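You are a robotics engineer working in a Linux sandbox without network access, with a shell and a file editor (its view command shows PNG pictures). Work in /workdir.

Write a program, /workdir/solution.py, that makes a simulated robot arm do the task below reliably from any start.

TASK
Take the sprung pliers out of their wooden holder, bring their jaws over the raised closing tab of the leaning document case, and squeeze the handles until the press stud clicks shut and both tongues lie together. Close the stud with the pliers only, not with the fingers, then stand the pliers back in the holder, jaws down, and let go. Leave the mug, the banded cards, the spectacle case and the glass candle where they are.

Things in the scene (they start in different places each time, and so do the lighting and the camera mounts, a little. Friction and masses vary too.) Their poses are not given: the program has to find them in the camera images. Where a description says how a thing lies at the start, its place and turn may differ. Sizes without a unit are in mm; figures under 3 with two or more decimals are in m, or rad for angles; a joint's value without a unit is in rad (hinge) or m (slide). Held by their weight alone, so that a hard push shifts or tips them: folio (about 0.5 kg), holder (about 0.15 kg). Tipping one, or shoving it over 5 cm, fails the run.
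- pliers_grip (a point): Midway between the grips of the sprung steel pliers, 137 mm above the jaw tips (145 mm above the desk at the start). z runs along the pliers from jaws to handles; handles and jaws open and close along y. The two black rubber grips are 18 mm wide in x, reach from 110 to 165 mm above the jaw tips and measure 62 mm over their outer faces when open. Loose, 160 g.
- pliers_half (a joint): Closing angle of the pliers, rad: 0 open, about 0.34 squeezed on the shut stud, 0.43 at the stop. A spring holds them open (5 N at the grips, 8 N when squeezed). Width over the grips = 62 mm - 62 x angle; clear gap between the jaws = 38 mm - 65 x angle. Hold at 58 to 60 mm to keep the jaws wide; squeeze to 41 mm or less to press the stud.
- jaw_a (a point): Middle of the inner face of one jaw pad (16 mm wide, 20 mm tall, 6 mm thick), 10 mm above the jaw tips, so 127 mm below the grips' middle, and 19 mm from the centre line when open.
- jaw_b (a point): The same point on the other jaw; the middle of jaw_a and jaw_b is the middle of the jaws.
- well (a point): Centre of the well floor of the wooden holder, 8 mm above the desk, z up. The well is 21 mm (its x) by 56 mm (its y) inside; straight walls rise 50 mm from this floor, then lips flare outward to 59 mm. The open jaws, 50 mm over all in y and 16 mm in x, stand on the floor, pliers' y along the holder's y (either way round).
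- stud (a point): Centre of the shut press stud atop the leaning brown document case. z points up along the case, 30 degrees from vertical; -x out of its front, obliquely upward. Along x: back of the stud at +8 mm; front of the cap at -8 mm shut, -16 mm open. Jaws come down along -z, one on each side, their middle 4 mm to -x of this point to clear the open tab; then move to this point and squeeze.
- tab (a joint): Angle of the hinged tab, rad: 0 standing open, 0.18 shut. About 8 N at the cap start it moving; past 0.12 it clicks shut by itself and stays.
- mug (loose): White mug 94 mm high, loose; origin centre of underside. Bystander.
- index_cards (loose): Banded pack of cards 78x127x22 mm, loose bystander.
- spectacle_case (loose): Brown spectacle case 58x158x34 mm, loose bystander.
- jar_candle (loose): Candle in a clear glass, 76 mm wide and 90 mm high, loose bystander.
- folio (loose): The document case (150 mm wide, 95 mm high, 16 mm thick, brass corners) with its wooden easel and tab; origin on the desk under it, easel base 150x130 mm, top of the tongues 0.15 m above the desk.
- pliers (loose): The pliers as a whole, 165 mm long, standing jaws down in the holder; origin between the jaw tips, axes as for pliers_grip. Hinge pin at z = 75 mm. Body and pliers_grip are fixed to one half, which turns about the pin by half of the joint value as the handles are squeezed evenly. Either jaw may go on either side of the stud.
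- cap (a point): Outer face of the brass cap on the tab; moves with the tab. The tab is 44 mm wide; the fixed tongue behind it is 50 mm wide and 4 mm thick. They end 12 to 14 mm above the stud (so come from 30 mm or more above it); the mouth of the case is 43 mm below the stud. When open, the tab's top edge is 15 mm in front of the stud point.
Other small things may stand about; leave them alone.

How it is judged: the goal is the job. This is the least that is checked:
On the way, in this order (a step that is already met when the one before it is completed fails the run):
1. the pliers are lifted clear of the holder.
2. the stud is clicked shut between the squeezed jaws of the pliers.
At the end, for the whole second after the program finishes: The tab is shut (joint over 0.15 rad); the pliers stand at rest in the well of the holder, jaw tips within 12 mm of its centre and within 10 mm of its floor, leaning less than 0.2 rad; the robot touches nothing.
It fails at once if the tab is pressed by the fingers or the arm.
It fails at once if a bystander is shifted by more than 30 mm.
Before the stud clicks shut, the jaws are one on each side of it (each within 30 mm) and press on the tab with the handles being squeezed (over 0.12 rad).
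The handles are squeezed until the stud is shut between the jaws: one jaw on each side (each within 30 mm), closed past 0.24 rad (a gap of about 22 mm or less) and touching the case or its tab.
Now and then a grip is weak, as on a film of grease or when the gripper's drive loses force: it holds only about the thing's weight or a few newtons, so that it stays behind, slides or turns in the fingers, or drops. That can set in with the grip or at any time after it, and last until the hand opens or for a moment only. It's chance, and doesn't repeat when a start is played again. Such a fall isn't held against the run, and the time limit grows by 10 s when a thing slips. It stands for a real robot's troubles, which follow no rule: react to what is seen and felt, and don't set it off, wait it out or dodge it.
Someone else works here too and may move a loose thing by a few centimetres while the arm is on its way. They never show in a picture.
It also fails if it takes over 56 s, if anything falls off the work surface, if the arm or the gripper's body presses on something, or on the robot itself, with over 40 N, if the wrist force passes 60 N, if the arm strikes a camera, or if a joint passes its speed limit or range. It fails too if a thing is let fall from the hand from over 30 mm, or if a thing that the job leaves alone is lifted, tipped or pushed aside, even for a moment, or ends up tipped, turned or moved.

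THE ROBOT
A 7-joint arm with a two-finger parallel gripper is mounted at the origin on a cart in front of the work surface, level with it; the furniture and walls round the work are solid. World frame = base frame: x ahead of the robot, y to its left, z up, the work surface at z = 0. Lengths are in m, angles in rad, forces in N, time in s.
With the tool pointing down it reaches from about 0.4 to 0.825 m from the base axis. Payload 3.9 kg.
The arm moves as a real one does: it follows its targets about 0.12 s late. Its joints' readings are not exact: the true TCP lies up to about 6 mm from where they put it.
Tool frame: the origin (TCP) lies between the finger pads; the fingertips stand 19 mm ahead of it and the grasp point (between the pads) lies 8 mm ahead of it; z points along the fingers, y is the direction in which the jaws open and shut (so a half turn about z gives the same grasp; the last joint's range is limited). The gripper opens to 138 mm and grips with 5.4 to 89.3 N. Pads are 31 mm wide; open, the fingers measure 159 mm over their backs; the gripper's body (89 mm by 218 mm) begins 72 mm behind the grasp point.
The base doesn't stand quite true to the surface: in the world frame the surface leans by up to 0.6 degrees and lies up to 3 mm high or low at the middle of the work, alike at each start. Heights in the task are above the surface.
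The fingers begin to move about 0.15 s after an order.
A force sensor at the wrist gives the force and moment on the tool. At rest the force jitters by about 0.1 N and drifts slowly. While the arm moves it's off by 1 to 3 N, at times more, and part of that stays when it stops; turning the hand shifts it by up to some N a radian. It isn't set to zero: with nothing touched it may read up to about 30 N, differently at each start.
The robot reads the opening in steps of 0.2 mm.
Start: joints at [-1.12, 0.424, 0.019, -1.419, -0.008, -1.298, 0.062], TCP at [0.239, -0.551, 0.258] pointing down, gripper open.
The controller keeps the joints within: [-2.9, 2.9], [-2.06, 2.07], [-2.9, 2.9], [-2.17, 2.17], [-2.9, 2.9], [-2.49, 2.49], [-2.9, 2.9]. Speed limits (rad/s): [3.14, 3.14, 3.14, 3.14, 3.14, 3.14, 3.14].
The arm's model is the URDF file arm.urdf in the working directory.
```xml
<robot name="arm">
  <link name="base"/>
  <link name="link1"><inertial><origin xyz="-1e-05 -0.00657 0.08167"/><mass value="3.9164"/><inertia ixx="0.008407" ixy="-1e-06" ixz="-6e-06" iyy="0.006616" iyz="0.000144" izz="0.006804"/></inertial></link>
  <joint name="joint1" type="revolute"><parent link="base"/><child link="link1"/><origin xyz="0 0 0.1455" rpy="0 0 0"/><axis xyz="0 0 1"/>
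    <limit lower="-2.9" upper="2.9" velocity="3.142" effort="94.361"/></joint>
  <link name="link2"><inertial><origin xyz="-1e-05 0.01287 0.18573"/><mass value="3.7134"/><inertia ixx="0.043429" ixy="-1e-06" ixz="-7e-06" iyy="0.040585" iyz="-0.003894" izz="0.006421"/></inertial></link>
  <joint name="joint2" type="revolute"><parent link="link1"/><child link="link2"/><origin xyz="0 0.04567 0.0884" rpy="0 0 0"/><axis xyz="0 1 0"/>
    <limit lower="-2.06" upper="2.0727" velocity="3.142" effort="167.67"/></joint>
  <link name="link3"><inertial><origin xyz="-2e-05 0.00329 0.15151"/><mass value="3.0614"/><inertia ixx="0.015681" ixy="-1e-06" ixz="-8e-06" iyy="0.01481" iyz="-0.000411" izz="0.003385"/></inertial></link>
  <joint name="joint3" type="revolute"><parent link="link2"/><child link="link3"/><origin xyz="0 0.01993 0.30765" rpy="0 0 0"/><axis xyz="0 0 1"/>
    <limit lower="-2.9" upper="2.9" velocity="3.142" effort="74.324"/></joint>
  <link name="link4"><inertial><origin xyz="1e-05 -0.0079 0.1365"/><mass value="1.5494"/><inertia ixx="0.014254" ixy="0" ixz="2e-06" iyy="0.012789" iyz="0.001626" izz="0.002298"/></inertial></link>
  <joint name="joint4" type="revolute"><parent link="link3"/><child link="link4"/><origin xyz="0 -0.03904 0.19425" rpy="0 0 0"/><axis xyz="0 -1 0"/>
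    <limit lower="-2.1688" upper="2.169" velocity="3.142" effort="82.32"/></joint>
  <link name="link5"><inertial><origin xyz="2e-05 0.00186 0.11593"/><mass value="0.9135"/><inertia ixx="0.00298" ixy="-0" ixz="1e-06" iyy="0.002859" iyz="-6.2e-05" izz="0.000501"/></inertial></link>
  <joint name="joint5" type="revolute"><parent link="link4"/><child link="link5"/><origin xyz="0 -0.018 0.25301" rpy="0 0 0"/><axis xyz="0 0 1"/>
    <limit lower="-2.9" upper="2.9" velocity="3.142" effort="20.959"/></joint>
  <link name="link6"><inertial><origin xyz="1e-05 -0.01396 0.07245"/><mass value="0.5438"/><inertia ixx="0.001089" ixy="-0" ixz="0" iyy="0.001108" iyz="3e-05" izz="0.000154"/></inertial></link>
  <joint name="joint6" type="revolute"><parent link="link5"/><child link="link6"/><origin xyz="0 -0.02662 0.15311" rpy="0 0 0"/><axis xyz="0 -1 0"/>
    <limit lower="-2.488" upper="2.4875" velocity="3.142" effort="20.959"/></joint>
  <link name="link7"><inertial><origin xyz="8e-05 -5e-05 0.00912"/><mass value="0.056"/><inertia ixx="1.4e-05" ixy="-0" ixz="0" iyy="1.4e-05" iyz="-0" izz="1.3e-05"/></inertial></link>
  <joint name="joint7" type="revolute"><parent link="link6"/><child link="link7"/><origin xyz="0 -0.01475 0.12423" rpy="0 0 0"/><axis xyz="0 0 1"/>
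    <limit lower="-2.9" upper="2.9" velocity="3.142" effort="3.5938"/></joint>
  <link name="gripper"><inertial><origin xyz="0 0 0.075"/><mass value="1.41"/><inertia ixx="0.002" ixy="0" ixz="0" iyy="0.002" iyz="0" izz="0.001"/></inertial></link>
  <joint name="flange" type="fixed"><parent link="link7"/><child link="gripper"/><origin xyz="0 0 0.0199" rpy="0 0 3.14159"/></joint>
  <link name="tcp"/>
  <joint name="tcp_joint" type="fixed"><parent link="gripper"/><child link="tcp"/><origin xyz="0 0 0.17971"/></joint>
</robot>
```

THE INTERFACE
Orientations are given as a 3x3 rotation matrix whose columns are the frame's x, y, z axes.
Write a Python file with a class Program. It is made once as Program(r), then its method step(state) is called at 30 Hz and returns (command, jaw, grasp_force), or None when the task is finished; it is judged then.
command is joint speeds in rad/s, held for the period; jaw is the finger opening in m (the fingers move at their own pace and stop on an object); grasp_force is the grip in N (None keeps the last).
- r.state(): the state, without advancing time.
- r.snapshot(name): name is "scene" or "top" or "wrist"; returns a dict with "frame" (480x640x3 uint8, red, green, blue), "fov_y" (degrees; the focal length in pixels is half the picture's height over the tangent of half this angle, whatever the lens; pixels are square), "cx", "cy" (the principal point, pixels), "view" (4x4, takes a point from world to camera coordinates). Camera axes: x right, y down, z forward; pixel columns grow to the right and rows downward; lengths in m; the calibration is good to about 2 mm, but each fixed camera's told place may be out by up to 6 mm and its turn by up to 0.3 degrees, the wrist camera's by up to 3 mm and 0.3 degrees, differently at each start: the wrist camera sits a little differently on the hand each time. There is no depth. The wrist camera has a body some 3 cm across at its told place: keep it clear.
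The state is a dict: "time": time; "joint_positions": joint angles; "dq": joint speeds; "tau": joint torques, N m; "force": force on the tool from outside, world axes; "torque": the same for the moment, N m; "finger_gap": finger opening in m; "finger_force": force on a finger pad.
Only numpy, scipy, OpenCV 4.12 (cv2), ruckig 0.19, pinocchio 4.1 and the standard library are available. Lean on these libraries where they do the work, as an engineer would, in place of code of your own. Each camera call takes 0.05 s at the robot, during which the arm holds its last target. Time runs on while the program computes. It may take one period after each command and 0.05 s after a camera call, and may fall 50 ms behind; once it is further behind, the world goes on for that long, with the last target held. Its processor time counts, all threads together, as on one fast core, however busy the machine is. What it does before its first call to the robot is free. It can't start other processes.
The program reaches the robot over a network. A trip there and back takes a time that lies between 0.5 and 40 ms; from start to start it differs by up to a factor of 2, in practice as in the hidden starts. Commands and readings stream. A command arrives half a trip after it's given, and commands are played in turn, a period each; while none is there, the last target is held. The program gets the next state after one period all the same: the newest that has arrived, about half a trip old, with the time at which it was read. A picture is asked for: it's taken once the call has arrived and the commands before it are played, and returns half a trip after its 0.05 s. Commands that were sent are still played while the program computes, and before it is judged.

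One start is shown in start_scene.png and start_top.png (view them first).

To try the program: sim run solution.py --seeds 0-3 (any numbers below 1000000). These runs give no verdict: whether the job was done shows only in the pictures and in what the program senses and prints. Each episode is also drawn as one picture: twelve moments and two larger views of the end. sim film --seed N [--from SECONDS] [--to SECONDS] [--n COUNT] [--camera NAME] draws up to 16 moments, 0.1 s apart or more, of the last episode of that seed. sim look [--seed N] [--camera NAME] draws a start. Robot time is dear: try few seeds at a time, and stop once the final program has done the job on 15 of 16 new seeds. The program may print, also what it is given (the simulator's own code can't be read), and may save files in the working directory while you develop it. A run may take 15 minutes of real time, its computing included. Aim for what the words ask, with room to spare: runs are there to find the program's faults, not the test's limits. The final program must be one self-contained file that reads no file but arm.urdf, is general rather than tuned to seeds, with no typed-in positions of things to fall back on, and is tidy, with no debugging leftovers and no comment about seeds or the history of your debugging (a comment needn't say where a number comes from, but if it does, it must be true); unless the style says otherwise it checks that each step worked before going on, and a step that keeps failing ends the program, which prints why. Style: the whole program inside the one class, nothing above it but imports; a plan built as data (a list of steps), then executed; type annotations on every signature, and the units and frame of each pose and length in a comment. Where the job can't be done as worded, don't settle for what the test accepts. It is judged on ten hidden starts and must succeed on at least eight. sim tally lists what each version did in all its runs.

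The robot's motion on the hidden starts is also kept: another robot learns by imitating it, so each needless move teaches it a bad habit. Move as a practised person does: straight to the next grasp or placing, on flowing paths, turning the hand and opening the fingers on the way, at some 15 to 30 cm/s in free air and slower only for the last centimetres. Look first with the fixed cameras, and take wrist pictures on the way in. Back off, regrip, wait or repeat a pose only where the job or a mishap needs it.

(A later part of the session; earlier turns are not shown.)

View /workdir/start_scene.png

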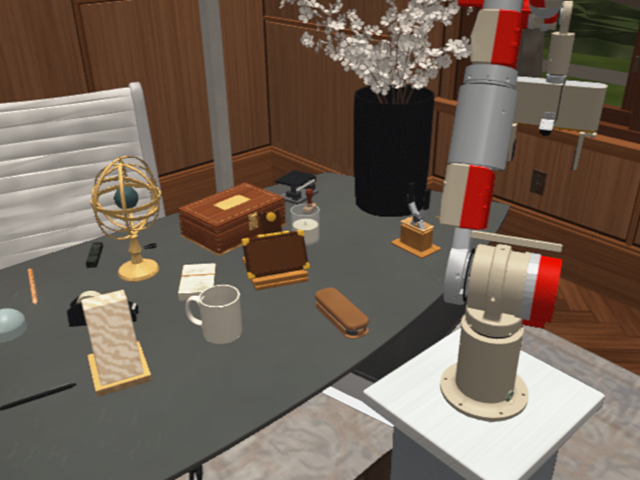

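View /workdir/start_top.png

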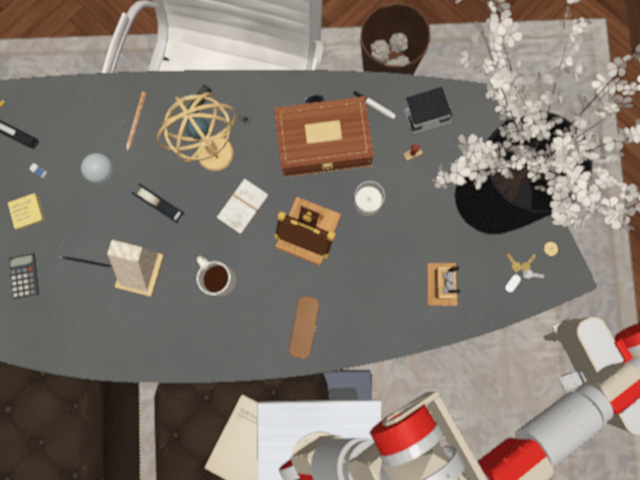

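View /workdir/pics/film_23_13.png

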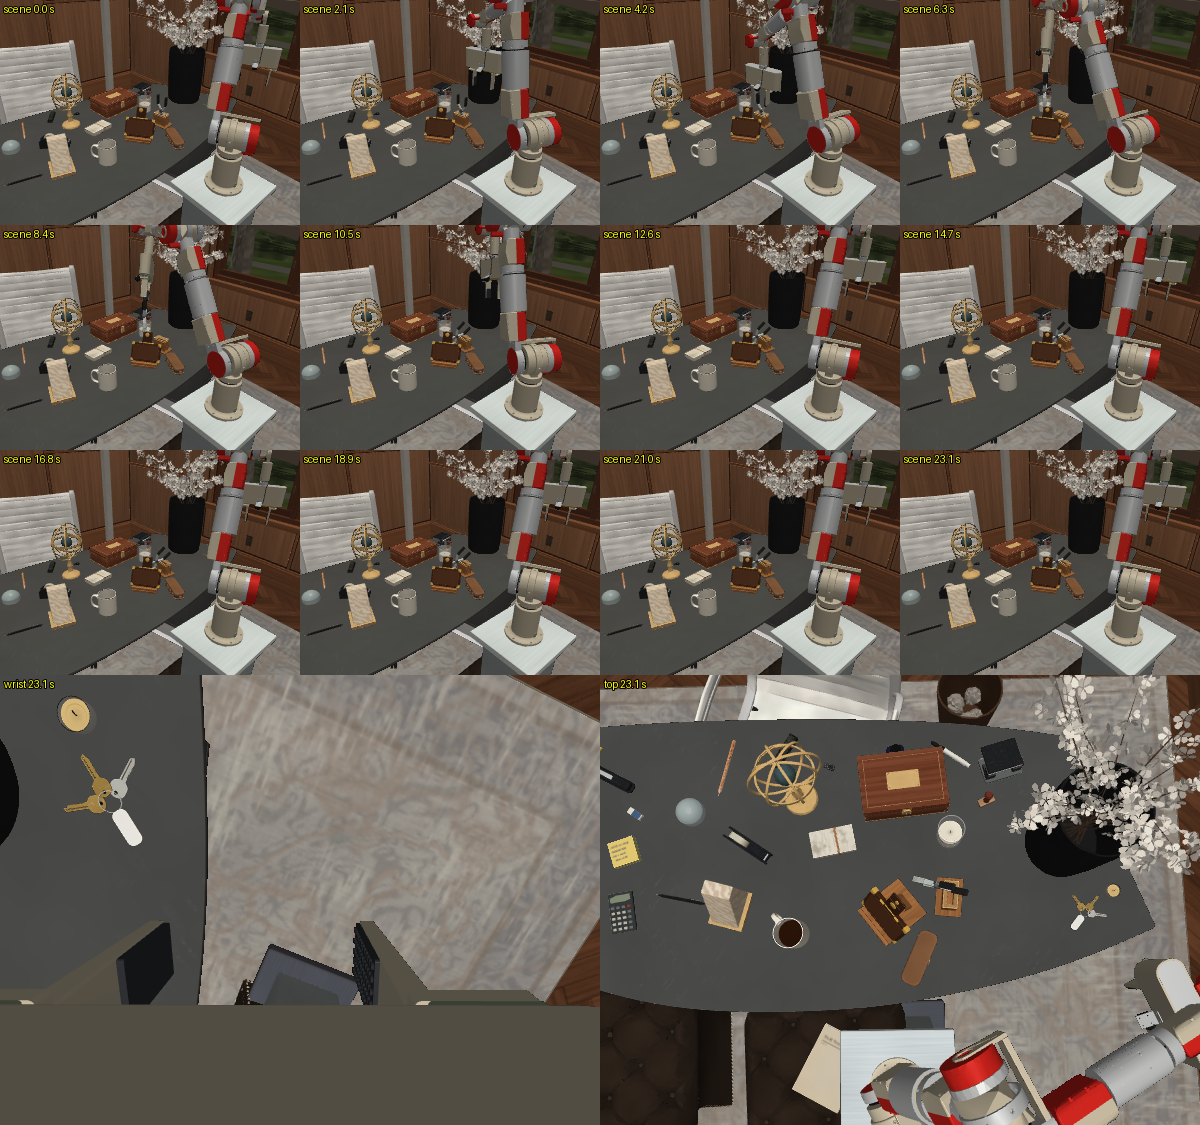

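```bash
cd /workdir && python3 dev/rep.py 15 1 >/dev/null; cp data/r0.png data/k0.png
echo '[["drop","straddle",0.55,3,0.066]]' > data/faults.json
python3 dev/rep.py run 15 dev/fault.py
```

View /workdir/data/k0.png

```text

seed 15: ran (15.33 s, 0.86 s of it while the program computed)
  peaks (forces smoothed over 0.04 s; joint_speed as a share of its limit): {'wrist_N': 59.3, 'joint_speed': 0.48}
  printed:
    FAULT ['drop', 'straddle', 0.55, 3, 0.066]
    ID 3304_23302950
    7.2 s: could not bring the jaws over the tab: the pliers have left the hand
    10.6 s: could not pick the pliers off the desk: something is in the way
    11.2 s: could not pick the pliers off the desk: something is in the way
    13.2 s: could not pick the pliers off the desk: something is in the way
    13.8 s: could not pick the pliers off the desk: something is in the way
    Giving up: 'pick the pliers off the desk' failed 4 times.
seed 15 drawn, picture: /workdir/pics/film_24_15.png
1 run
 0.0 t | desk17x3 0.84 [0. 4.4 1.3] [-0.3 -0. -4. ] | desk12x3 0.97 [0.7 2. 1. ] [0.1 0.1 3.2] | desk8x1 0.55 [ 4.5 1.6 -0.9] [-0. -0.9 -2.6]
 3.5 w | desk17x3 0.65 [-6.1 0.8 5.4] [ 0.2 -0. 1.3] | well14x2 0.59 [-5.6 -0.6 -0.7] [-0.1 -2.5 -1.3]
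 4.2 w | desk17x1 0.93 [-0.8 1.2 -2.9] [-0.8 -0.2 -0.9] | well14x1 0.91 [ 0.1 0. -0.8] [ 0. -0.2 -0.1]
 8.1 t | other14x3 0.09 [ 0. -9. 0.2] [-1.6 0. 0. ]
 8.1 w | other14x3 0.73 [-1.6 3.9 -2.1] [-3.5 0.2 0.5]
 9.6 w | other14x1 0.81 [-1.5 1.4 0.7] [-0. -0.2 0.4]
 10.3 w | other14x1 0.74 [-1.4 1.6 -1. ] [ 0.6 -0.4 0. ]
 12.2 w | other14x1 0.73 [ 1.6 -0.4 -1.3] [ 0.1 -0.5 0.1]
 12.9 w | other14x1 0.72 [-1.8 0.2 0.3] [-0.1 -0.2 0.1]
   survey@0.0 grasp@0.4 lift@5.4 straddle@6.4 halt@7.2 find_pliers@7.4 pick_up@8.1 halt@10.6 pick_up@10.8 halt@11.2 pick_up@11.4 halt@13.2 pick_up@13.4 halt@13.8 @14.0 cpu [0.101 0.349 0.664] squeeze gap 0.059032
   no squeeze 'squeeze' is not in list
```

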